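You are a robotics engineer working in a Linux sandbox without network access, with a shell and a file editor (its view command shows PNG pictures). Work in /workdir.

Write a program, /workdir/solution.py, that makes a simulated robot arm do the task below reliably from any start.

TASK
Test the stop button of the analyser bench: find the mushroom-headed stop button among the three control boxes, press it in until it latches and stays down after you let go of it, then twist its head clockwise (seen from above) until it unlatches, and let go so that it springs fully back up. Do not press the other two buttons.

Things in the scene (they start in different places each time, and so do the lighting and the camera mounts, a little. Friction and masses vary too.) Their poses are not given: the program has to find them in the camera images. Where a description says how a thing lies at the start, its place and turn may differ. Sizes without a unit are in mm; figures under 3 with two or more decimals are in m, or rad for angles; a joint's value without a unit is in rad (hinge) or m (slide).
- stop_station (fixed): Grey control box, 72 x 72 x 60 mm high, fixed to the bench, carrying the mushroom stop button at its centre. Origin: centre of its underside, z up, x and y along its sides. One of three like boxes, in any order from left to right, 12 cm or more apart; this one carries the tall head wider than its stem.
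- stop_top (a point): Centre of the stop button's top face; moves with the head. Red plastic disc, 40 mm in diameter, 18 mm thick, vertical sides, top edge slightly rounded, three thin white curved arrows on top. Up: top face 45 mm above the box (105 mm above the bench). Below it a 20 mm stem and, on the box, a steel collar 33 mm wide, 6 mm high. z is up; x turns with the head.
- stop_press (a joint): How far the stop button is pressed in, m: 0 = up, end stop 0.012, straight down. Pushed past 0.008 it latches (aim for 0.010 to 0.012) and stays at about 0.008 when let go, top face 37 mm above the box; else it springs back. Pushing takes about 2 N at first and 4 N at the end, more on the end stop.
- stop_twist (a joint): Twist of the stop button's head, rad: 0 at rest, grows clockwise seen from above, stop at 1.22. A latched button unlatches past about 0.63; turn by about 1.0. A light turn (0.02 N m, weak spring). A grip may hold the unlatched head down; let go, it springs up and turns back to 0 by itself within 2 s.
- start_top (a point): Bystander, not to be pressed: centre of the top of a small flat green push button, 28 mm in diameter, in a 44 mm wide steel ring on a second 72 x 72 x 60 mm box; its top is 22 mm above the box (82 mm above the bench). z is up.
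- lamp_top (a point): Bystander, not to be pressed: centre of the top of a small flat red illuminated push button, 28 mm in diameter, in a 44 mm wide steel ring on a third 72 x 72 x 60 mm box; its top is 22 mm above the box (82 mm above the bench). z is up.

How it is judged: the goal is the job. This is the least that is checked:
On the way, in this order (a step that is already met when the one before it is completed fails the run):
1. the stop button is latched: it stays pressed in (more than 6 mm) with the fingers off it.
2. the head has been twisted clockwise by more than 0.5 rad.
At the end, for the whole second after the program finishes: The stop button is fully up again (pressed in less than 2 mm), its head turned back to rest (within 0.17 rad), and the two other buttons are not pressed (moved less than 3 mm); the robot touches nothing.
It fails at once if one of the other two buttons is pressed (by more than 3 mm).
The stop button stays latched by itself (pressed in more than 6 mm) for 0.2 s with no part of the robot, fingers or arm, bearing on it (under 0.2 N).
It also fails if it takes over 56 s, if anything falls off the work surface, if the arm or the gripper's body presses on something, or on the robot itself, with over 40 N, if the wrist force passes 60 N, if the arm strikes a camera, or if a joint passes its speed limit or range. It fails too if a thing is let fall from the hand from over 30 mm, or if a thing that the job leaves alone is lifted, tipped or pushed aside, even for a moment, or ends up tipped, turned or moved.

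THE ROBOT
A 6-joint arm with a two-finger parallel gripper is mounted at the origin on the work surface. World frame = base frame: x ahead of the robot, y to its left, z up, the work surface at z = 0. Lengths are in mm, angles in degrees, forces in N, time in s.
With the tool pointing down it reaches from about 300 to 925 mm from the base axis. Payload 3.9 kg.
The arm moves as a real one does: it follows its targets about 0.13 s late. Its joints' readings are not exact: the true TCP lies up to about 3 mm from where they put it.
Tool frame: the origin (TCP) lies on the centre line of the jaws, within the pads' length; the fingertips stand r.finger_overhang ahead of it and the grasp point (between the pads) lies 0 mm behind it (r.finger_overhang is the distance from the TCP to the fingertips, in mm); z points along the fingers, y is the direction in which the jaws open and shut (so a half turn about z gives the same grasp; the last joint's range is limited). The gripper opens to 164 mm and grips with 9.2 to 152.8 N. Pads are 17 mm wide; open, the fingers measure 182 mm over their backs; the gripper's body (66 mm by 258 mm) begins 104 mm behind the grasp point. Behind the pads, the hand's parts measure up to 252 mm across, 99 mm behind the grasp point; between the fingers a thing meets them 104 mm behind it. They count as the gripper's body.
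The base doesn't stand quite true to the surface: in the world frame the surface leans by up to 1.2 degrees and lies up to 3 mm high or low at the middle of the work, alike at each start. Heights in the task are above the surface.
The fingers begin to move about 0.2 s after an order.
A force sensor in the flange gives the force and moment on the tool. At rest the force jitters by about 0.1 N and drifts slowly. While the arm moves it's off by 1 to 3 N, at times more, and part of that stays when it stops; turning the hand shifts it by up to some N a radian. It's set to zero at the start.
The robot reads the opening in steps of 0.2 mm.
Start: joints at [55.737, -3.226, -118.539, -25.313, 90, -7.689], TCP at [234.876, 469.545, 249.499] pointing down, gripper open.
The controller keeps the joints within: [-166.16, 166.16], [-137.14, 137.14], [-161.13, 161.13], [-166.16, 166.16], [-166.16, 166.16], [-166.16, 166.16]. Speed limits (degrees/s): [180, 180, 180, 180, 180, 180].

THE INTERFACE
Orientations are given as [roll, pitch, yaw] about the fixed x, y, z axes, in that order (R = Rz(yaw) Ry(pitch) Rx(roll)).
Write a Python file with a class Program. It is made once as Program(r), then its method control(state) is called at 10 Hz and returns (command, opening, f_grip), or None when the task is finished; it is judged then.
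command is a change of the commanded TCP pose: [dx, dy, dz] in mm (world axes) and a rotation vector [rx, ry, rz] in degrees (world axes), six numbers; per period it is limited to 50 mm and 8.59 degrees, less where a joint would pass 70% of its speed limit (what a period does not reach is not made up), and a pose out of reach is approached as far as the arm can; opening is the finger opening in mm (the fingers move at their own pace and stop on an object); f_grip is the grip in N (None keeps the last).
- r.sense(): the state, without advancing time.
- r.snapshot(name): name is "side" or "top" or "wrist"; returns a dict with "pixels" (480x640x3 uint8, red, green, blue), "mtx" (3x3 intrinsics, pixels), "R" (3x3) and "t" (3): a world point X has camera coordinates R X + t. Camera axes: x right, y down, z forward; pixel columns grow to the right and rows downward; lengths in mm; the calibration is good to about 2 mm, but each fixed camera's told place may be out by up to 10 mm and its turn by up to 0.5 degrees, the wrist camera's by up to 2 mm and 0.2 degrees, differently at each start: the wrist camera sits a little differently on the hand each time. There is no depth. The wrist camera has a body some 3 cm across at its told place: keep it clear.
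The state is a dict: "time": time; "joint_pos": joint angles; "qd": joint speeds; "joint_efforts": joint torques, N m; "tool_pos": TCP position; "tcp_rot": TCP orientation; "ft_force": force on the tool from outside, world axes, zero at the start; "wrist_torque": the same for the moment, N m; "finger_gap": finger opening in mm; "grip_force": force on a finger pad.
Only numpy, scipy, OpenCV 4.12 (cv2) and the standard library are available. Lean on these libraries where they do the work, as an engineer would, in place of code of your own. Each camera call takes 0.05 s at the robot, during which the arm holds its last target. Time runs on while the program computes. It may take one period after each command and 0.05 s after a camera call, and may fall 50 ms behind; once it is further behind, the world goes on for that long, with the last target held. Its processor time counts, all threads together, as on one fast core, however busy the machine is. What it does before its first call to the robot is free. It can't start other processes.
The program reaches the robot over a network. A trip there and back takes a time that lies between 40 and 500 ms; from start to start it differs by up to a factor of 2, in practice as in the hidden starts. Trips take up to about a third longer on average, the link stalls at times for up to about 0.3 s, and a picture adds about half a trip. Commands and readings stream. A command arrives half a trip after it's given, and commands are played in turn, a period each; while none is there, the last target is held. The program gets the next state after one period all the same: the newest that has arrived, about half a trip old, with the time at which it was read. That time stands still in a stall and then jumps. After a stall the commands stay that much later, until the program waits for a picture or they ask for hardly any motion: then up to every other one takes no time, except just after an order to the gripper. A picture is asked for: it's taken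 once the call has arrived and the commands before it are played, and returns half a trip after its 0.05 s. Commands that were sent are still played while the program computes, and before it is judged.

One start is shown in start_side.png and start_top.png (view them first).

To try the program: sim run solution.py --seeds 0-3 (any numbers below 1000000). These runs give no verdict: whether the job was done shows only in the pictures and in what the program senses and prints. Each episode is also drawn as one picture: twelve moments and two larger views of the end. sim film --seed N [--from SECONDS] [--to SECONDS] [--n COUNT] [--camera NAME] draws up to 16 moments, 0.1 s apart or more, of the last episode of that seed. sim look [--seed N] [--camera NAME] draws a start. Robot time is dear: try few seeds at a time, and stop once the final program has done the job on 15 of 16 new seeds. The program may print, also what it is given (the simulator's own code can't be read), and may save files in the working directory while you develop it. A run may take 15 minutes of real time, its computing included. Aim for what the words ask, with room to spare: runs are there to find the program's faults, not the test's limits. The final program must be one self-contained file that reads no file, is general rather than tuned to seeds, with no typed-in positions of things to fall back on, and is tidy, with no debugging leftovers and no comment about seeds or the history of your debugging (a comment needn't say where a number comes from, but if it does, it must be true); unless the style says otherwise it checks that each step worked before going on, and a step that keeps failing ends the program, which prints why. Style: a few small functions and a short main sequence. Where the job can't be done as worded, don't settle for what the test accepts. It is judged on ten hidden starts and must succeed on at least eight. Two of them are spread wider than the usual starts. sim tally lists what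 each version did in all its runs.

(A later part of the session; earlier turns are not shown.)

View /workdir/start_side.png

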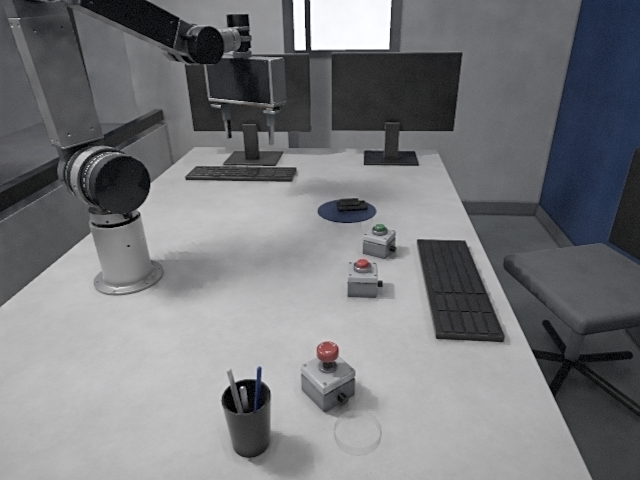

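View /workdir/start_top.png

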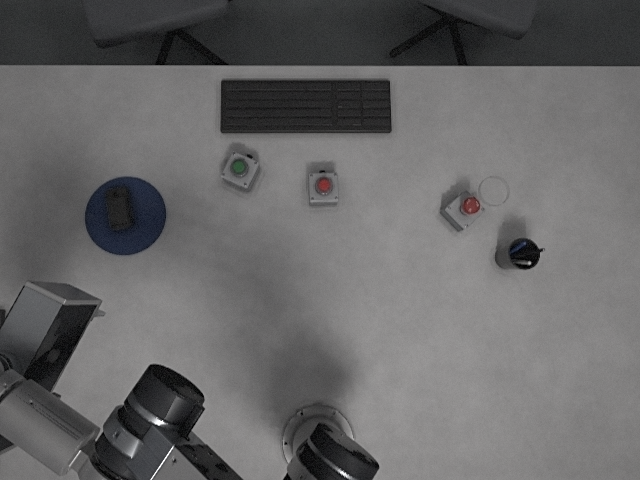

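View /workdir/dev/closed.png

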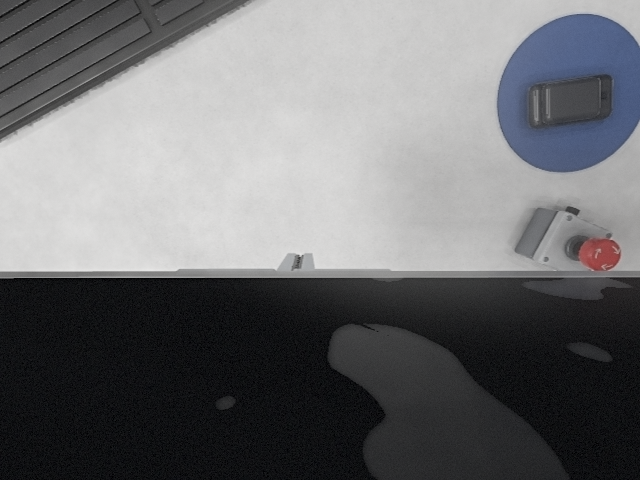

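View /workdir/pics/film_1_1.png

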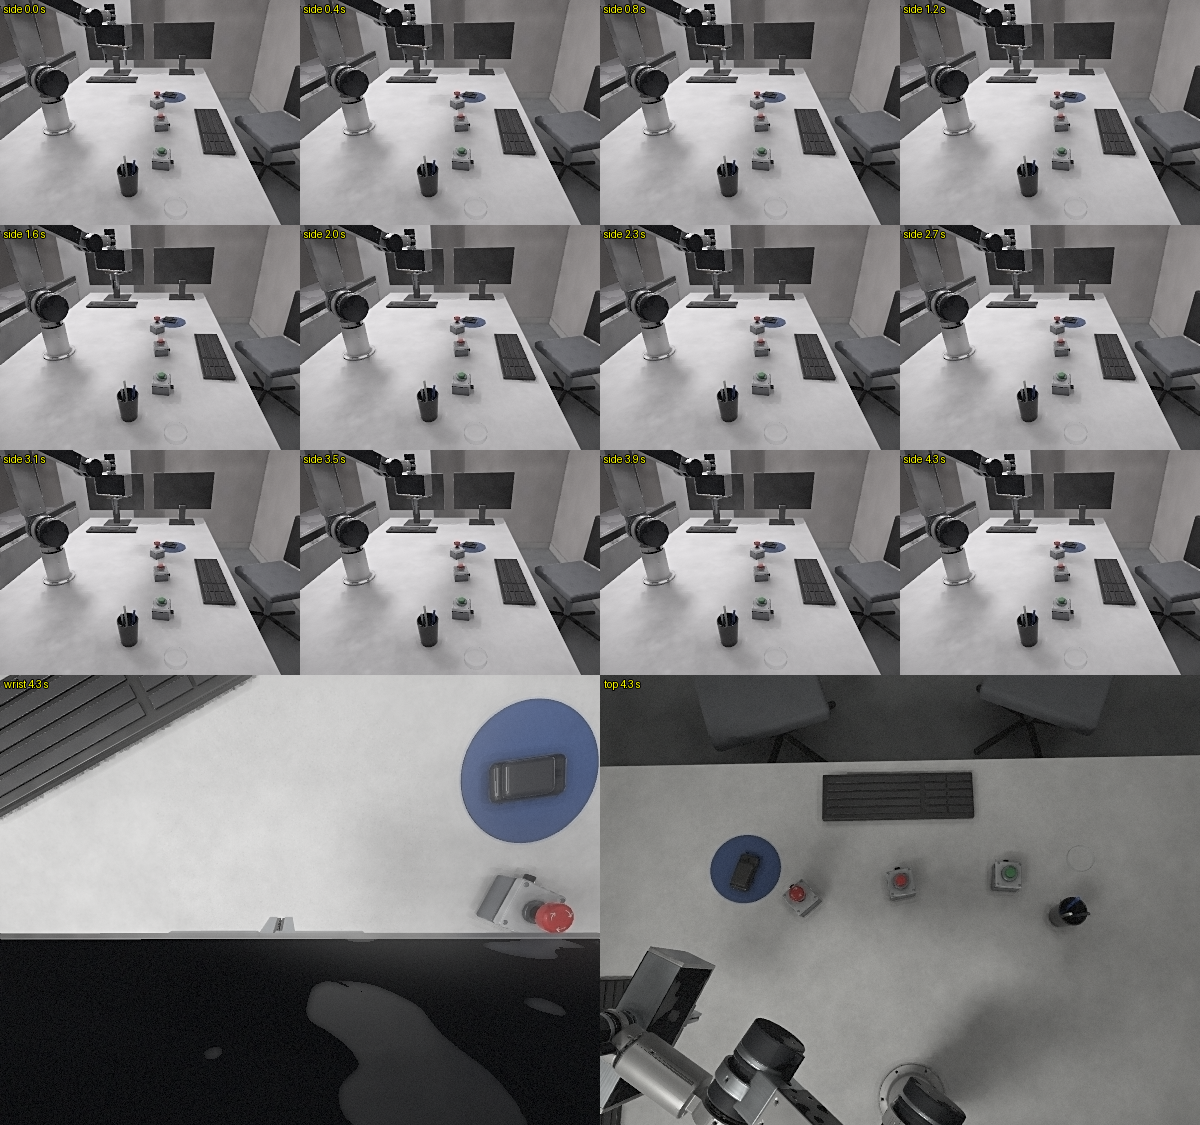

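```bash
cd /workdir; cat > dev/explore.py <<'E'
import numpy as np, pickle, cv2
from scipy.spatial.transform import Rotation as Rot
np.set_printoptions(precision=2,suppress=True)
def blobs(p,z):
    im=p['pixels'].astype(np.float32); red=(im[...,0]-im[...,1:].max(2))/(im[...,0]+20)
    n,l,st,c=cv2.connectedComponentsWithStats((red>0.25).astype(np.uint8))
    out=[]
    for i in range(1,n):
        if st[i,4]<30: continue
        h=cv2.convexHull(np.argwhere(l==i)[:,::-1].astype(np.int32)); m=cv2.moments(h)
        o=-p['R'].T@p['t']; d=p['R'].T@np.linalg.solve(p['mtx'],[m['m10']/m['m00'],m['m01']/m['m00'],1]); k=(z-o[2])/d[2]
        out.append((2*np.sqrt(m['m00']/np.pi)*k/p['mtx'][0,0],o+k*d))
    return sorted(out,key=lambda b:-b[0])
class Program:
    def __init__(s,r):
        s.r=r; s.g=s.main(); s.op=0; s.f=10; s.log=[]; s.pics=[]; s.tag=''; s.cmd=np.zeros(6)
    def control(s,st):
        s.st=st; s.log.append((s.tag,s.cmd.copy(),st))
        c=next(s.g,None)
        if c is None:
            pickle.dump((s.log,s.pics),open('/workdir/dev/ex_%d.pk'%s.id,'wb')); print(s.id); return None
        s.cmd+=c
        return list(c),s.op,s.f
    def wait(s,n):
        for _ in range(n): yield np.zeros(6)
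    def by(s,d,n):
        u=np.linspace(0,1,n+1); u=u*u*(3-2*u)
        for k in np.diff(u): yield k*np.array(d,float)
    def go(s,p,yaw,n):
        rv=(Rot.from_euler('xyz',[180,0,yaw],degrees=True)*Rot.from_euler('xyz',s.st['tcp_rot'],degrees=True).inv()).as_rotvec(degrees=True)
        yield from s.by(np.r_[p-s.st['tool_pos'],rv],n); yield from s.wait(8)
    def snap(s,c):
        p=s.r.snapshot(c); s.pics.append((c,s.tag,p,s.st)); return p
    def main(s):
        b=blobs(s.snap('top'),100); s.snap('side'); print(b)
        P=b[0][1]; s.id=int(P[0]); yaw=np.degrees(np.arctan2(P[1],P[0]))
        ex=lambda y:np.array([np.cos(np.radians(y)),np.sin(np.radians(y)),0])
        yield from s.go(P-65*ex(yaw)+[0,0,130],yaw,25)
        print(blobs(s.snap('wrist'),100))
        for y,back in ((yaw+90,65),(yaw-90,65),(yaw,150),(yaw,35),(yaw,65)):
            yield from s.go(P-back*ex(y)+[0,0,50],y,30 if y==yaw-90 else 16)
            b=blobs(s.snap('wrist'),100); print(y,back,b)
        P=min(b,key=lambda q:np.linalg.norm(q[1]-P))[1]
        yield from s.go(np.r_[P[:2],105+11+10],yaw,10)
        s.snap('wrist')
        s.tag='press'; f0=s.st['ft_force'][2]
        for i in range(100):
            if s.st['ft_force'][2]-f0>12: break
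            yield np.array([0,0,-0.6 if i<20 else -0.25,0,0,0])
        yield from s.wait(6)
        z=s.st['tool_pos'][2]
        s.tag='up'
        yield from s.by([0,0,25,0,0,0],20); s.op=60
        yield from s.wait(8); s.snap('wrist')
        s.tag='down'
        yield from s.go(np.r_[P[:2],z+4-14],yaw,10)
        s.tag='grip'; s.op=0
        yield from s.wait(15); s.snap('wrist')
        s.tag='twist'
        yield from s.by([0,0,0,0,0,-57],20); yield from s.wait(6); s.snap('wrist')
        s.tag='open'; s.op=60
        yield from s.wait(10)
        yield from s.by([0,0,50,0,0,0],10); yield from s.wait(6); s.snap('wrist')
E
sim run dev/explore.py --seeds 0
```

```text
seed 0: ran (40.28 s)
  peaks (forces smoothed over 0.04 s; joint_speed as a share of its limit): {'wrist_N': 24.76, 'joint_speed': 0.51}
  printed:
    [(np.float64(38.80818306643619), array([ 608.  , -179.09,  100.  ])), (np.float64(27.343394296213194), array([560.65, -15.42, 100.  ]))]
    [(np.float64(39.14078284940525), array([ 603.78, -178.75,  100.  ])), (np.float64(25.687768959453212), array([563.63, -26.46, 100.  ]))]
    73.58718715319937 65 [(np.float64(39.47150459554704), array([ 604.08, -180.89,  100.  ])), (np.float64(12.736475305688337), array([564.55, -40.66, 100.  ]))]
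    -106.41281284680063 65 [(np.float64(39.504889161727796), array([ 605.27, -178.54,  100.  ]))]
    -16.412812846800634 150 [(np.float64(41.24332486545274), array([ 603.66, -179.59,  100.  ])), (np.float64(27.00782469787073), array([557.77, -27.91, 100.  ]))]
    -16.412812846800634 35 [(np.float64(38.91237861504451), array([ 603.71, -178.91,  100.  ])), (np.float64(10.99561283798237), array([ 566.02, -160.38,  100.  ]))]
    -16.412812846800634 65 [(np.float64(39.50441024687306), array([ 603.75, -179.13,  100.  ])), (np.float64(17.9247341480133), array([569.25, -32.06, 100.  ]))]
    608
seed 0 drawn, picture: /workdir/pics/film_2_0.png
1 run
```

```bash
cd /workdir; cat > dev/show.py <<'E'
import pickle,numpy as np,cv2,sys
np.set_printoptions(precision=2,suppress=True,linewidth=200)
log,pics=pickle.load(open('dev/ex_608.pk','rb'))
z0=log[0][2]['tool_pos'][2]
for tag,c,st in log:
    if tag: print(tag,'%.2f'%st['time'],'%.2f'%(c[2]+z0),st['tool_pos'],'%.1f'%st['tcp_rot'][2],st['ft_force'],st['wrist_torque'],'%.1f %.1f'%(st['finger_gap'],st['grip_force']))
w=[p['pixels'][:300,:,::-1] for c,t,p,s in pics if c=='wrist']
while len(w)%3: w.append(w[0]*0)
cv2.imwrite('dev/w.png',np.vstack([np.hstack(w[i:i+3]) for i in range(0,len(w),3)]))
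E
python3 dev/show.py
```

View /workdir/dev/w.png

```text
press 20.07 124.96 [ 603.73 -179.12  125.98] -16.4 [ 6.36 -7.77 -0.21] [-0.28 -0.23 -0.09] 0.4 0.0
press 20.17 124.36 [ 603.8  -179.14  125.89] -16.4 [ 6.12 -7.69  0.1 ] [-0.27 -0.22 -0.09] 0.4 0.0
press 20.27 123.76 [ 604.05 -179.3   125.68] -16.4 [ 6.27 -7.72 -0.25] [-0.29 -0.23 -0.09] 0.4 0.0
press 20.37 123.16 [ 604.34 -179.42  125.35] -16.4 [ 6.1  -8.35  0.24] [-0.29 -0.22 -0.09] 0.4 0.0
press 20.47 122.56 [ 604.46 -179.44  124.85] -16.4 [ 6.62 -8.31 -0.04] [-0.29 -0.25 -0.09] 0.4 0.0
press 20.57 121.96 [ 604.16 -179.33  123.99] -16.4 [ 6.74 -8.07 -0.12] [-0.3  -0.25 -0.09] 0.4 0.0
press 20.67 121.36 [ 604.02 -179.23  123.23] -16.4 [ 6.99 -7.82 -0.22] [-0.29 -0.26 -0.1 ] 0.4 0.0
press 20.77 120.76 [ 603.85 -179.2   122.51] -16.4 [ 6.55 -7.8   0.3 ] [-0.29 -0.25 -0.1 ] 0.4 0.0
press 20.87 120.16 [ 603.8  -179.2   121.83] -16.4 [ 6.52 -7.95  0.14] [-0.29 -0.25 -0.09] 0.4 0.0
press 20.97 119.56 [ 603.78 -179.14  121.2 ] -16.4 [ 6.56 -8.08 -0.03] [-0.28 -0.23 -0.1 ] 0.4 0.0
press 21.07 118.96 [ 603.73 -179.19  120.56] -16.4 [ 6.51 -8.06  0.26] [-0.3  -0.25 -0.09] 0.4 0.0
press 21.17 118.36 [ 603.74 -179.17  119.99] -16.4 [ 6.5  -7.91  0.45] [-0.28 -0.25 -0.09] 0.4 0.0
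press 21.27 117.76 [ 603.76 -179.1   119.38] -16.4 [ 6.69 -7.8   0.55] [-0.29 -0.25 -0.09] 0.4 0.0
press 21.37 117.16 [ 603.76 -179.14  118.81] -16.4 [ 6.4  -7.72  0.64] [-0.28 -0.25 -0.1 ] 0.4 0.0
press 21.46 116.56 [ 603.74 -179.16  118.24] -16.4 [ 6.49 -7.32  0.03] [-0.27 -0.24 -0.09] 0.4 0.0
press 21.57 115.96 [ 603.72 -179.13  117.57] -16.4 [ 6.93 -7.48 -0.11] [-0.27 -0.24 -0.09] 0.4 0.0
press 21.67 115.36 [ 603.76 -179.14  116.99] -16.4 [ 6.45 -7.72  1.36] [-0.3  -0.15 -0.09] 0.4 0.9
press 21.77 114.76 [ 603.82 -179.19  116.53] -16.4 [ 6.05 -7.08  2.17] [-0.25  0.05 -0.1 ] 0.4 1.0
press 21.86 114.16 [ 603.89 -179.25  116.11] -16.4 [ 5.09 -7.73  3.58] [-0.19  0.24 -0.11] 0.4 1.6
press 21.97 113.56 [ 603.85 -179.21  115.38] -16.4 [ 4.95 -7.48  3.95] [-0.22  0.23 -0.09] 0.4 1.8
press 22.07 113.31 [ 603.88 -179.19  114.79] -16.4 [ 5.32 -7.7   4.52] [-0.24  0.21 -0.11] 0.4 1.9
press 22.15 113.06 [ 603.88 -179.15  114.31] -16.4 [ 4.9  -7.62  3.85] [-0.29  0.17 -0.11] 0.4 1.9
press 22.15 112.81 [ 603.88 -179.15  114.31] -16.4 [ 4.9  -7.62  3.85] [-0.29  0.17 -0.11] 0.4 1.9
press 22.37 112.56 [ 603.83 -179.18  113.68] -16.4 [ 5.4  -7.41  4.57] [-0.32  0.13 -0.1 ] 0.4 2.1
press 22.47 112.31 [ 603.8  -179.15  113.59] -16.4 [ 5.26 -7.85  4.16] [-0.33  0.1  -0.1 ] 0.4 2.1
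press 22.57 112.06 [ 603.83 -179.2   113.45] -16.4 [ 5.15 -7.93  5.45] [-0.29  0.24 -0.1 ] 0.4 2.5
press 22.67 111.81 [ 603.77 -179.14  113.17] -16.4 [ 6.09 -8.71  2.87] [-0.44 -0.18 -0.1 ] 0.4 1.4
press 22.77 111.56 [ 603.77 -179.18  112.88] -16.4 [ 6.48 -8.53  3.14] [-0.46 -0.18 -0.1 ] 0.4 1.5
press 22.87 111.31 [ 603.76 -179.19  112.61] -16.4 [ 7.08 -8.05  3.16] [-0.46 -0.2  -0.1 ] 0.4 1.5
press 22.97 111.06 [ 603.78 -179.15  112.39] -16.4 [ 6.43 -8.87  3.09] [-0.48 -0.22 -0.09] 0.4 1.5
press 23.07 110.81 [ 603.74 -179.15  112.12] -16.4 [ 6.28 -8.89  3.37] [-0.5  -0.21 -0.1 ] 0.4 1.5
press 23.17 110.56 [ 603.76 -179.14  111.9 ] -16.4 [ 6.64 -8.7   3.18] [-0.5  -0.22 -0.08] 0.4 1.5
press 23.27 110.31 [ 603.73 -179.17  111.63] -16.4 [ 6.52 -8.65  3.14] [-0.49 -0.2  -0.1 ] 0.4 1.6
press 23.37 110.06 [ 603.75 -179.15  111.39] -16.4 [ 6.62 -8.55  3.71] [-0.5  -0.2  -0.09] 0.4 1.6
press 23.47 109.81 [ 603.78 -179.15  111.17] -16.4 [ 6.42 -8.8   3.42] [-0.5  -0.2  -0.09] 0.4 1.6
press 23.57 109.56 [ 603.76 -179.16  110.9 ] -16.4 [ 6.72 -8.77  3.44] [-0.51 -0.22 -0.09] 0.4 1.6
press 23.67 109.31 [ 603.77 -179.15  110.67] -16.4 [ 6.24 -9.02  3.31] [-0.52 -0.2  -0.09] 0.4 1.7
press 23.77 109.06 [ 603.74 -179.18  110.4 ] -16.4 [ 6.38 -9.01  3.57] [-0.52 -0.21 -0.1 ] 0.4 1.7
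press 23.87 108.81 [ 603.77 -179.13  110.15] -16.4 [ 6.21 -8.8   3.53] [-0.54 -0.19 -0.09] 0.4 1.7
press 23.97 108.56 [ 603.76 -179.19  109.94] -16.4 [ 6.3 -8.8  3.4] [-0.52 -0.19 -0.1 ] 0.4 1.7
press 24.06 108.31 [ 603.76 -179.15  109.66] -16.4 [ 6.52 -9.06  3.14] [-0.54 -0.2  -0.1 ] 0.4 1.7
press 24.06 108.06 [ 603.76 -179.15  109.66] -16.4 [ 6.52 -9.06  3.14] [-0.54 -0.2  -0.1 ] 0.4 1.7
press 24.06 107.81 [ 603.76 -179.15  109.66] -16.4 [ 6.52 -9.06  3.14] [-0.54 -0.2  -0.1 ] 0.4 1.7
press 24.37 107.56 [ 603.66 -179.08  108.82] -16.4 [ 6.57 -8.22  3.42] [-0.34 -0.18 -0.1 ] 0.4 1.6
press 24.47 107.31 [ 603.67 -179.13  108.65] -16.4 [ 6.3  -8.42  3.56] [-0.32 -0.15 -0.1 ] 0.4 1.6
press 24.57 107.06 [ 603.67 -179.13  108.43] -16.4 [ 6.26 -8.01  3.52] [-0.31 -0.13 -0.09] 0.4 1.7
press 24.66 106.81 [ 603.7  -179.11  108.22] -16.4 [ 6.12 -7.67  3.6 ] [-0.28 -0.08 -0.09] 0.4 1.7
press 24.77 106.56 [ 603.7  -179.13  107.97] -16.4 [ 5.65 -8.03  3.59] [-0.28 -0.06 -0.09] 0.4 1.7
press 24.87 106.31 [ 603.71 -179.12  107.74] -16.4 [ 5.65 -7.99  3.58] [-0.29 -0.03 -0.09] 0.4 1.7
press 24.97 106.06 [ 603.72 -179.11  107.49] -16.4 [ 5.54 -7.69  3.92] [-0.27 -0.01 -0.11] 0.4 1.7
press 25.07 105.81 [ 603.71 -179.11  107.25] -16.4 [ 5.78 -7.77  3.78] [-0.27  0.   -0.1 ] 0.4 1.8
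press 25.17 105.56 [ 603.73 -179.14  107.02] -16.4 [ 5.65 -7.84  3.46] [-0.28  0.01 -0.09] 0.4 1.8
press 25.27 105.31 [ 603.71 -179.15  106.73] -16.4 [ 5.58 -8.17  3.44] [-0.28  0.04 -0.1 ] 0.4 1.8
press 25.37 105.06 [ 603.71 -179.15  106.51] -16.4 [ 5.38 -7.85  3.76] [-0.27  0.04 -0.1 ] 0.4 1.8
press 25.47 104.81 [ 603.7  -179.13  106.24] -16.4 [ 5.66 -7.89  3.87] [-0.29  0.05 -0.1 ] 0.4 1.8
press 25.57 104.56 [ 603.75 -179.14  106.01] -16.4 [ 5.6  -8.2   3.61] [-0.27  0.06 -0.1 ] 0.4 1.9
press 25.67 104.31 [ 603.71 -179.13  105.74] -16.4 [ 5.62 -8.05  4.19] [-0.28  0.08 -0.09] 0.4 1.9
press 25.77 104.06 [ 603.73 -179.16  105.5 ] -16.4 [ 5.53 -8.02  4.52] [-0.27  0.08 -0.09] 0.4 1.9
press 25.87 103.81 [ 603.74 -179.14  105.28] -16.4 [ 5.21 -7.93  4.46] [-0.28  0.1  -0.1 ] 0.4 1.9
press 25.97 103.56 [ 603.74 -179.16  105.02] -16.4 [ 5.02 -8.05  5.26] [-0.29  0.12 -0.11] 0.4 2.3
press 26.07 103.31 [ 603.86 -179.17  104.93] -16.4 [ 3.63 -7.41  8.47] [-0.09  0.61 -0.1 ] 0.4 3.7
press 26.17 103.06 [ 604.   -179.24  104.93] -16.4 [ 1.98 -6.67 10.86] [ 0.07  1.03 -0.1 ] 0.4 5.0
press 26.27 102.81 [ 604.07 -179.27  104.83] -16.4 [ 0.65 -6.32 13.04] [ 0.26  1.43 -0.1 ] 0.4 6.2
press 26.37 102.81 [ 604.18 -179.34  104.85] -16.4 [-0.8  -5.84 15.46] [ 0.41  1.83 -0.11] 0.4 7.5
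press 26.47 102.81 [ 604.31 -179.39  104.82] -16.4 [-1.93 -5.12 18.01] [ 0.58  2.22 -0.12] 0.4 8.7
press 26.57 102.81 [ 604.42 -179.41  104.8 ] -16.4 [-3.71 -4.58 20.5 ] [ 0.75  2.63 -0.11] 0.4 10.0
press 26.67 102.81 [ 604.48 -179.45  104.75] -16.4 [-4.48 -4.14 21.62] [ 0.85  2.87 -0.12] 0.4 10.7
press 26.77 102.81 [ 604.5  -179.42  104.74] -16.4 [-4.54 -4.26 21.68] [ 0.86  2.92 -0.1 ] 0.4 10.7
press 26.87 102.81 [ 604.49 -179.44  104.73] -16.4 [-4.91 -4.23 21.77] [ 0.88  2.94 -0.12] 0.4 10.7
up 26.92 102.99 [ 604.48 -179.46  104.72] -16.4 [-4.73 -4.15 21.83] [ 0.88  2.92 -0.11] 0.4 10.7
up 26.92 103.51 [ 604.48 -179.46  104.72] -16.4 [-4.73 -4.15 21.83] [ 0.88  2.92 -0.11] 0.4 10.7
up 27.17 104.33 [ 604.48 -179.47  104.74] -16.4 [-4.81 -4.19 21.75] [ 0.87  2.93 -0.11] 0.4 10.7
up 27.27 105.41 [ 604.49 -179.46  104.75] -16.4 [-4.86 -3.94 22.07] [ 0.86  2.94 -0.11] 0.4 10.7
up 27.37 106.72 [ 604.44 -179.44  104.72] -16.4 [-3.98 -4.54 22.04] [ 0.79  2.76 -0.12] 0.4 11.0
up 27.47 108.21 [ 604.04 -179.27  104.83] -16.4 [ 0.52 -6.21 15.8 ] [ 0.23  1.43 -0.11] 0.4 7.6
up 27.57 109.85 [ 603.56 -179.09  105.01] -16.4 [ 7.3  -8.96  5.42] [-0.53 -0.44 -0.09] 0.4 2.4
up 27.67 111.61 [ 603.4  -179.03  105.85] -16.4 [ 8.58 -9.36  3.44] [-0.68 -0.89 -0.09] 0.4 1.8
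up 27.77 113.44 [ 603.4  -178.99  107.45] -16.4 [ 8.75 -9.13  3.1 ] [-0.64 -0.84 -0.09] 0.4 1.7
up 27.87 115.31 [ 603.41 -178.99  109.28] -16.4 [ 6.84 -8.52  0.77] [-0.33 -0.31 -0.08] 0.4 0.0
up 27.97 117.18 [ 602.72 -178.7   110.38] -16.4 [ 5.9  -8.43 -0.93] [-0.31 -0.2  -0.09] 0.4 0.0
up 28.07 119.01 [ 603.12 -178.89  112.67] -16.4 [ 6.97 -8.18 -0.42] [-0.3  -0.25 -0.09] 0.4 0.0
up 28.17 120.77 [ 603.38 -178.99  114.89] -16.4 [ 6.84 -7.51 -0.5 ] [-0.29 -0.23 -0.09] 0.4 0.0
up 28.27 122.41 [ 603.53 -179.05  116.96] -16.4 [ 6.23 -7.88 -0.92] [-0.3  -0.23 -0.09] 0.4 0.0
up 28.37 123.90 [ 603.64 -179.08  118.92] -16.4 [ 6.51 -8.01 -0.16] [-0.29 -0.25 -0.1 ] 0.4 0.0
up 28.42 125.21 [ 603.64 -179.11  119.84] -16.4 [ 6.29 -7.83 -0.04] [-0.3  -0.26 -0.11] 0.4 0.0
up 28.42 126.29 [ 603.64 -179.11  119.84] -16.4 [ 6.29 -7.83 -0.04] [-0.3  -0.26 -0.11] 0.4 0.0
up 28.42 127.11 [ 603.64 -179.11  119.84] -16.4 [ 6.29 -7.83 -0.04] [-0.3  -0.26 -0.11] 0.4 0.0
up 28.77 127.63 [ 603.75 -179.12  125.19] -16.4 [ 6.7  -7.87 -0.29] [-0.29 -0.26 -0.09] 0.4 0.0
up 28.87 127.81 [ 603.7  -179.13  125.99] -16.4 [ 6.44 -7.43 -0.39] [-0.28 -0.23 -0.09] 0.4 0.0
up 28.97 127.81 [ 603.69 -179.12  126.89] -16.4 [ 6.84 -7.89 -0.18] [-0.29 -0.24 -0.1 ] 0.4 0.0
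up 29.07 127.81 [ 603.73 -179.13  127.64] -16.4 [ 6.6  -8.37 -0.33] [-0.3  -0.25 -0.09] 0.4 0.0
up 29.17 127.81 [ 603.73 -179.13  128.09] -16.4 [ 6.54 -8.49 -0.48] [-0.29 -0.24 -0.1 ] 0.4 0.0
up 29.26 127.81 [ 603.74 -179.11  128.21] -16.4 [ 6.34 -7.9  -0.64] [-0.3  -0.25 -0.08] 2.8 0.0
up 29.37 127.81 [ 603.75 -179.13  128.24] -16.4 [ 6.58 -8.23 -0.43] [-0.29 -0.23 -0.08] 16.7 0.0
up 29.47 127.81 [ 603.74 -179.12  128.26] -16.4 [ 6.54 -8.04 -0.17] [-0.31 -0.24 -0.09] 31.2 0.0
up 29.57 127.81 [ 603.73 -179.12  128.22] -16.4 [ 6.45 -8.46 -0.6 ] [-0.3  -0.24 -0.09] 46.2 0.0
up 29.66 127.81 [ 603.75 -179.16  128.26] -16.4 [ 6.61 -8.41 -0.68] [-0.3  -0.23 -0.09] 57.3 0.0
down 30.00 126.87 [ 603.72 -179.14  128.23] -16.4 [ 6.5  -8.25 -0.72] [-0.31 -0.24 -0.09] 59.9 0.0
down 30.09 124.32 [ 603.74 -179.1   128.29] -16.4 [ 6.68 -8.27 -0.7 ] [-0.3  -0.24 -0.09] 59.9 0.0
down 30.15 120.57 [ 603.98 -179.28  128.32] -16.4 [ 6.13 -8.21  0.01] [-0.28 -0.21 -0.1 ] 59.9 0.0
down 30.15 116.01 [ 603.98 -179.28  128.32] -16.4 [ 6.13 -8.21  0.01] [-0.28 -0.21 -0.1 ] 59.9 0.0
down 30.40 111.04 [ 603.99 -179.24  122.28] -16.4 [ 6.91 -7.91 -0.55] [-0.28 -0.24 -0.09] 59.9 0.0
down 30.50 106.08 [ 604.05 -179.29  120.33] -16.4 [ 7.06 -7.93  0.75] [-0.29 -0.26 -0.1 ] 59.9 0.0
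down 30.60 101.52 [ 603.94 -179.26  116.27] -16.4 [ 7.03 -8.21  0.78] [-0.29 -0.25 -0.1 ] 59.9 0.0
down 30.70 97.77 [ 603.81 -179.14  111.35] -16.4 [ 6.63 -7.77  0.48] [-0.3  -0.26 -0.1 ] 59.9 0.0
down 30.80 95.22 [ 603.76 -179.09  106.41] -16.4 [ 6.56 -8.01  0.08] [-0.3  -0.24 -0.09] 59.9 0.0
down 30.90 94.28 [ 603.69 -179.09  101.95] -16.4 [ 6.53 -8.18  0.35] [-0.3  -0.25 -0.09] 59.9 0.0
down 31.00 94.28 [ 603.7  -179.11   98.4 ] -16.4 [ 6.64 -8.24  0.27] [-0.29 -0.25 -0.1 ] 59.9 0.0
down 31.10 94.28 [ 603.67 -179.07   95.99] -16.4 [ 6.37 -7.93  0.5 ] [-0.29 -0.24 -0.09] 59.9 0.0
down 31.20 94.28 [ 603.7  -179.08   95.02] -16.4 [ 6.93 -7.92  0.13] [-0.29 -0.25 -0.09] 59.9 0.0
down 31.30 94.28 [ 603.76 -179.09   94.83] -16.4 [ 6.77 -7.98  0.44] [-0.3  -0.25 -0.1 ] 59.9 0.0
down 31.40 94.28 [ 603.81 -179.14   94.86] -16.4 [ 6.93 -8.04  0.21] [-0.29 -0.25 -0.09] 59.9 0.0
down 31.50 94.28 [ 603.79 -179.12   94.83] -16.4 [ 7.03 -7.97  0.17] [-0.3  -0.25 -0.09] 59.9 0.0
down 31.60 94.28 [ 603.75 -179.12   94.78] -16.4 [ 6.98 -8.22  0.11] [-0.29 -0.25 -0.09] 59.9 0.0
down 31.70 94.28 [ 603.74 -179.15   94.75] -16.4 [ 7.07 -8.04  0.16] [-0.28 -0.26 -0.09] 59.9 0.0
grip 31.80 94.28 [ 603.75 -179.09   94.75] -16.4 [ 6.92 -8.38  0.38] [-0.29 -0.26 -0.1 ] 59.9 0.0
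grip 31.82 94.28 [ 603.76 -179.1    94.75] -16.4 [ 7.1  -8.08  0.4 ] [-0.29 -0.25 -0.11] 59.9 0.0
grip 32.00 94.28 [ 603.72 -179.04   94.7 ] -16.4 [ 7.05 -7.98  0.17] [-0.29 -0.26 -0.1 ] 59.0 0.0
grip 32.10 94.28 [ 603.74 -179.04   94.75] -16.4 [ 6.98 -8.08  0.09] [-0.29 -0.24 -0.09] 47.3 0.0
grip 32.20 94.28 [ 603.65 -179.53   94.76] -16.4 [ 5.7  -9.69  1.73] [-0.64  0.03 -0.1 ] 39.3 10.0
grip 32.30 94.28 [ 603.68 -179.52   94.83] -16.4 [ 5.99 -9.75  1.9 ] [-0.65  0.03 -0.09] 39.3 10.0
grip 32.40 94.28 [ 603.67 -179.51   94.81] -16.4 [ 5.61 -9.34  1.67] [-0.65  0.02 -0.1 ] 39.3 10.0
grip 32.50 94.28 [ 603.69 -179.49   94.84] -16.4 [ 5.5  -9.3   1.87] [-0.66  0.03 -0.1 ] 39.3 10.0
grip 32.60 94.28 [ 603.66 -179.46   94.79] -16.4 [ 5.47 -9.52  1.96] [-0.66  0.03 -0.1 ] 39.3 10.0
grip 32.70 94.28 [ 603.66 -179.5    94.8 ] -16.4 [ 5.74 -9.65  1.77] [-0.65  0.03 -0.09] 39.3 10.0
grip 32.80 94.28 [ 603.68 -179.55   94.81] -16.4 [ 5.74 -9.64  1.52] [-0.66  0.02 -0.1 ] 39.3 10.0
grip 32.90 94.28 [ 603.69 -179.5    94.82] -16.4 [ 5.46 -9.43  1.87] [-0.65  0.02 -0.1 ] 39.3 10.0
grip 33.00 94.28 [ 603.65 -179.48   94.78] -16.4 [ 5.66 -9.67  2.05] [-0.66  0.03 -0.09] 39.3 10.0
grip 33.09 94.28 [ 603.68 -179.5    94.8 ] -16.4 [ 5.77 -9.64  1.78] [-0.66  0.02 -0.09] 39.3 10.0
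grip 33.20 94.28 [ 603.71 -179.53   94.85] -16.4 [ 5.54 -9.85  1.85] [-0.65  0.03 -0.1 ] 39.3 10.0
twist 33.52 94.28 [ 603.68 -179.49   94.78] -16.4 [ 5.69 -9.48  1.86] [-0.65  0.02 -0.1 ] 39.3 10.0
twist 33.62 94.28 [ 603.66 -179.48   94.78] -16.5 [ 5.62 -9.89  1.54] [-0.73  0.05 -0.08] 39.3 10.0
twist 33.73 94.28 [ 603.65 -179.47   94.77] -17.2 [  5.16 -10.07   2.11] [-0.84  0.09 -0.08] 39.3 10.0
twist 33.83 94.28 [ 603.71 -179.43   94.78] -18.5 [  5.77 -10.98   2.25] [-0.93  0.11 -0.08] 39.3 10.0
twist 33.92 94.28 [ 603.71 -179.43   94.79] -20.4 [  5.25 -11.2    2.28] [-0.94  0.13 -0.08] 39.3 10.0
twist 34.02 94.28 [ 603.76 -179.36   94.84] -22.8 [  4.79 -11.67   2.22] [-0.9   0.11 -0.09] 39.3 10.0
twist 34.12 94.28 [ 603.75 -179.33   94.81] -25.7 [  5.23 -11.57   2.09] [-0.87  0.06 -0.08] 39.3 10.0
twist 34.23 94.28 [ 603.75 -179.29   94.8 ] -29.0 [  5.3  -12.29   1.57] [-0.86  0.03 -0.08] 39.3 10.0
twist 34.33 94.28 [ 603.81 -179.23   94.83] -32.7 [  5.58 -12.29   1.1 ] [-0.83 -0.06 -0.09] 39.3 10.0
twist 34.42 94.28 [ 603.84 -179.22   94.85] -36.7 [  5.46 -13.29   1.77] [-0.82 -0.16 -0.1 ] 39.3 10.0
twist 34.52 94.28 [ 603.84 -179.14   94.81] -40.8 [  5.85 -12.53   2.33] [-0.79 -0.29 -0.1 ] 39.3 10.0
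twist 34.62 94.28 [ 603.89 -179.04   94.83] -45.0 [  5.69 -13.42   2.4 ] [-0.76 -0.41 -0.1 ] 39.3 10.0
twist 34.73 94.28 [ 603.9  -178.98   94.81] -49.3 [  6.34 -13.91   3.06] [-0.75 -0.5  -0.1 ] 39.3 10.0
twist 34.83 94.28 [ 603.97 -178.93   94.83] -53.4 [  6.36 -14.07   3.39] [-0.77 -0.68 -0.11] 39.3 10.0
twist 34.92 94.28 [ 604.   -178.87   94.89] -57.4 [  7.29 -14.89   3.13] [-0.82 -0.92 -0.11] 39.3 10.0
twist 35.02 94.28 [ 604.07 -178.88   94.93] -61.1 [  6.88 -15.     2.72] [-0.79 -1.01 -0.1 ] 39.3 10.0
twist 35.12 94.28 [ 604.09 -178.78   94.89] -64.2 [  7.32 -15.86   3.05] [-0.81 -1.12 -0.12] 39.3 10.0
twist 35.23 94.28 [ 604.12 -178.83   94.94] -67.4 [  6.92 -16.08   3.37] [-0.83 -1.22 -0.11] 39.3 10.0
twist 35.33 94.28 [ 604.2  -178.79   94.97] -69.8 [  6.75 -16.2    3.53] [-0.84 -1.29 -0.12] 39.3 10.0
twist 35.42 94.28 [ 604.2  -178.75   94.97] -71.6 [  7.1  -16.95   3.12] [-0.84 -1.4  -0.12] 39.3 10.0
twist 35.52 94.28 [ 604.23 -178.73   95.01] -72.7 [  7.42 -16.64   3.58] [-0.83 -1.53 -0.11] 39.3 10.0
twist 35.62 94.28 [ 604.21 -178.75   94.96] -73.2 [  7.27 -16.44   3.2 ] [-0.83 -1.58 -0.12] 39.3 10.0
twist 35.73 94.28 [ 604.24 -178.79   95.  ] -73.4 [  8.18 -15.85   3.34] [-0.72 -1.67 -0.12] 39.3 10.0
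twist 35.83 94.28 [ 604.22 -178.79   95.01] -73.4 [  7.45 -15.82   3.08] [-0.73 -1.68 -0.12] 39.3 10.0
twist 35.92 94.28 [ 604.2  -178.8    94.96] -73.4 [  7.5  -16.12   3.19] [-0.72 -1.69 -0.13] 39.3 10.0
twist 36.02 94.28 [ 604.22 -178.79   94.97] -73.4 [  7.48 -16.34   3.65] [-0.71 -1.69 -0.12] 39.3 10.0
open 36.28 94.28 [ 604.24 -178.78   95.01] -73.4 [  7.5  -16.11   3.42] [-0.71 -1.69 -0.12] 39.3 10.0
open 36.38 94.28 [ 604.21 -178.76   94.97] -73.4 [  7.64 -16.08   3.16] [-0.72 -1.68 -0.11] 39.3 10.0
open 36.48 94.28 [ 603.99 -178.85   94.8 ] -73.4 [  3.24 -15.07  -0.19] [-0.53 -0.14 -0.15] 41.0 0.0
open 36.58 94.28 [ 603.34 -178.92   94.32] -73.4 [  2.84 -15.13   0.46] [-0.53 -0.11 -0.14] 53.2 0.0
open 36.68 94.28 [ 603.35 -178.89   94.35] -73.4 [  2.65 -15.17   0.23] [-0.55 -0.11 -0.15] 59.2 0.0
open 36.78 94.28 [ 603.33 -178.95   94.29] -73.4 [  2.74 -15.18   0.37] [-0.53 -0.11 -0.14] 59.9 0.0
open 36.88 94.28 [ 603.37 -178.98   94.37] -73.4 [  2.88 -14.87   0.32] [-0.54 -0.11 -0.14] 59.9 0.0
open 36.98 94.28 [ 603.35 -178.95   94.35] -73.4 [  2.99 -14.74   0.58] [-0.54 -0.11 -0.15] 59.9 0.0
open 37.08 94.28 [ 603.33 -178.96   94.33] -73.4 [  2.59 -15.12   0.24] [-0.54 -0.11 -0.14] 59.9 0.0
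open 37.18 94.28 [ 603.33 -179.02   94.35] -73.4 [  2.78 -14.95   0.39] [-0.54 -0.12 -0.15] 59.9 0.0
open 37.28 95.68 [ 603.33 -178.98   94.33] -73.4 [  2.82 -14.89   0.27] [-0.54 -0.11 -0.15] 59.9 0.0
open 37.38 99.48 [ 603.06 -178.86   94.12] -73.4 [  3.35 -15.47   0.32] [-0.55 -0.14 -0.14] 59.9 0.0
open 37.48 105.08 [ 602.25 -178.52   94.96] -73.4 [  2.55 -15.39  -0.87] [-0.54 -0.08 -0.14] 59.9 0.0
open 37.58 111.88 [ 602.58 -178.63   99.15] -73.4 [  2.78 -15.25  -1.12] [-0.55 -0.11 -0.14] 59.9 0.0
open 37.68 119.28 [ 603.1  -178.9   105.32] -73.4 [  2.2  -15.04  -0.49] [-0.55 -0.09 -0.13] 59.9 0.0
open 37.78 126.68 [ 603.39 -179.01  112.36] -73.4 [  2.85 -15.13  -0.64] [-0.54 -0.1  -0.14] 59.9 0.0
open 37.88 133.48 [ 603.62 -179.11  119.9 ] -73.4 [  2.06 -15.09  -0.  ] [-0.55 -0.11 -0.15] 59.9 0.0
open 37.98 139.08 [ 603.75 -179.12  127.24] -73.4 [  3.21 -15.33  -0.49] [-0.54 -0.1  -0.14] 59.9 0.0
open 38.08 142.88 [ 603.8  -179.15  133.88] -73.4 [  2.69 -15.1   -0.04] [-0.53 -0.1  -0.14] 59.9 0.0
open 38.18 144.28 [ 603.8  -179.2   139.27] -73.4 [  2.88 -15.36   0.32] [-0.55 -0.12 -0.15] 59.9 0.0
open 38.28 144.28 [ 603.82 -179.18  142.8 ] -73.4 [  3.24 -14.68  -0.55] [-0.53 -0.13 -0.14] 59.9 0.0
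open 38.38 144.28 [ 603.74 -179.14  144.25] -73.4 [  3.29 -15.19   0.08] [-0.52 -0.11 -0.14] 59.9 0.0
open 38.48 144.28 [ 603.67 -179.16  144.56] -73.4 [  3.22 -15.01  -0.2 ] [-0.54 -0.11 -0.14] 59.9 0.0
open 38.58 144.28 [ 603.63 -179.07  144.53] -73.4 [  3.04 -14.89  -0.27] [-0.54 -0.12 -0.14] 59.9 0.0
open 38.68 144.28 [ 603.67 -179.06  144.59] -73.4 [  3.28 -14.92  -0.24] [-0.52 -0.11 -0.14] 59.9 0.0
open 38.77 144.28 [ 603.69 -179.11  144.64] -73.4 [  3.04 -15.    -0.33] [-0.54 -0.1  -0.14] 59.9 0.0
```

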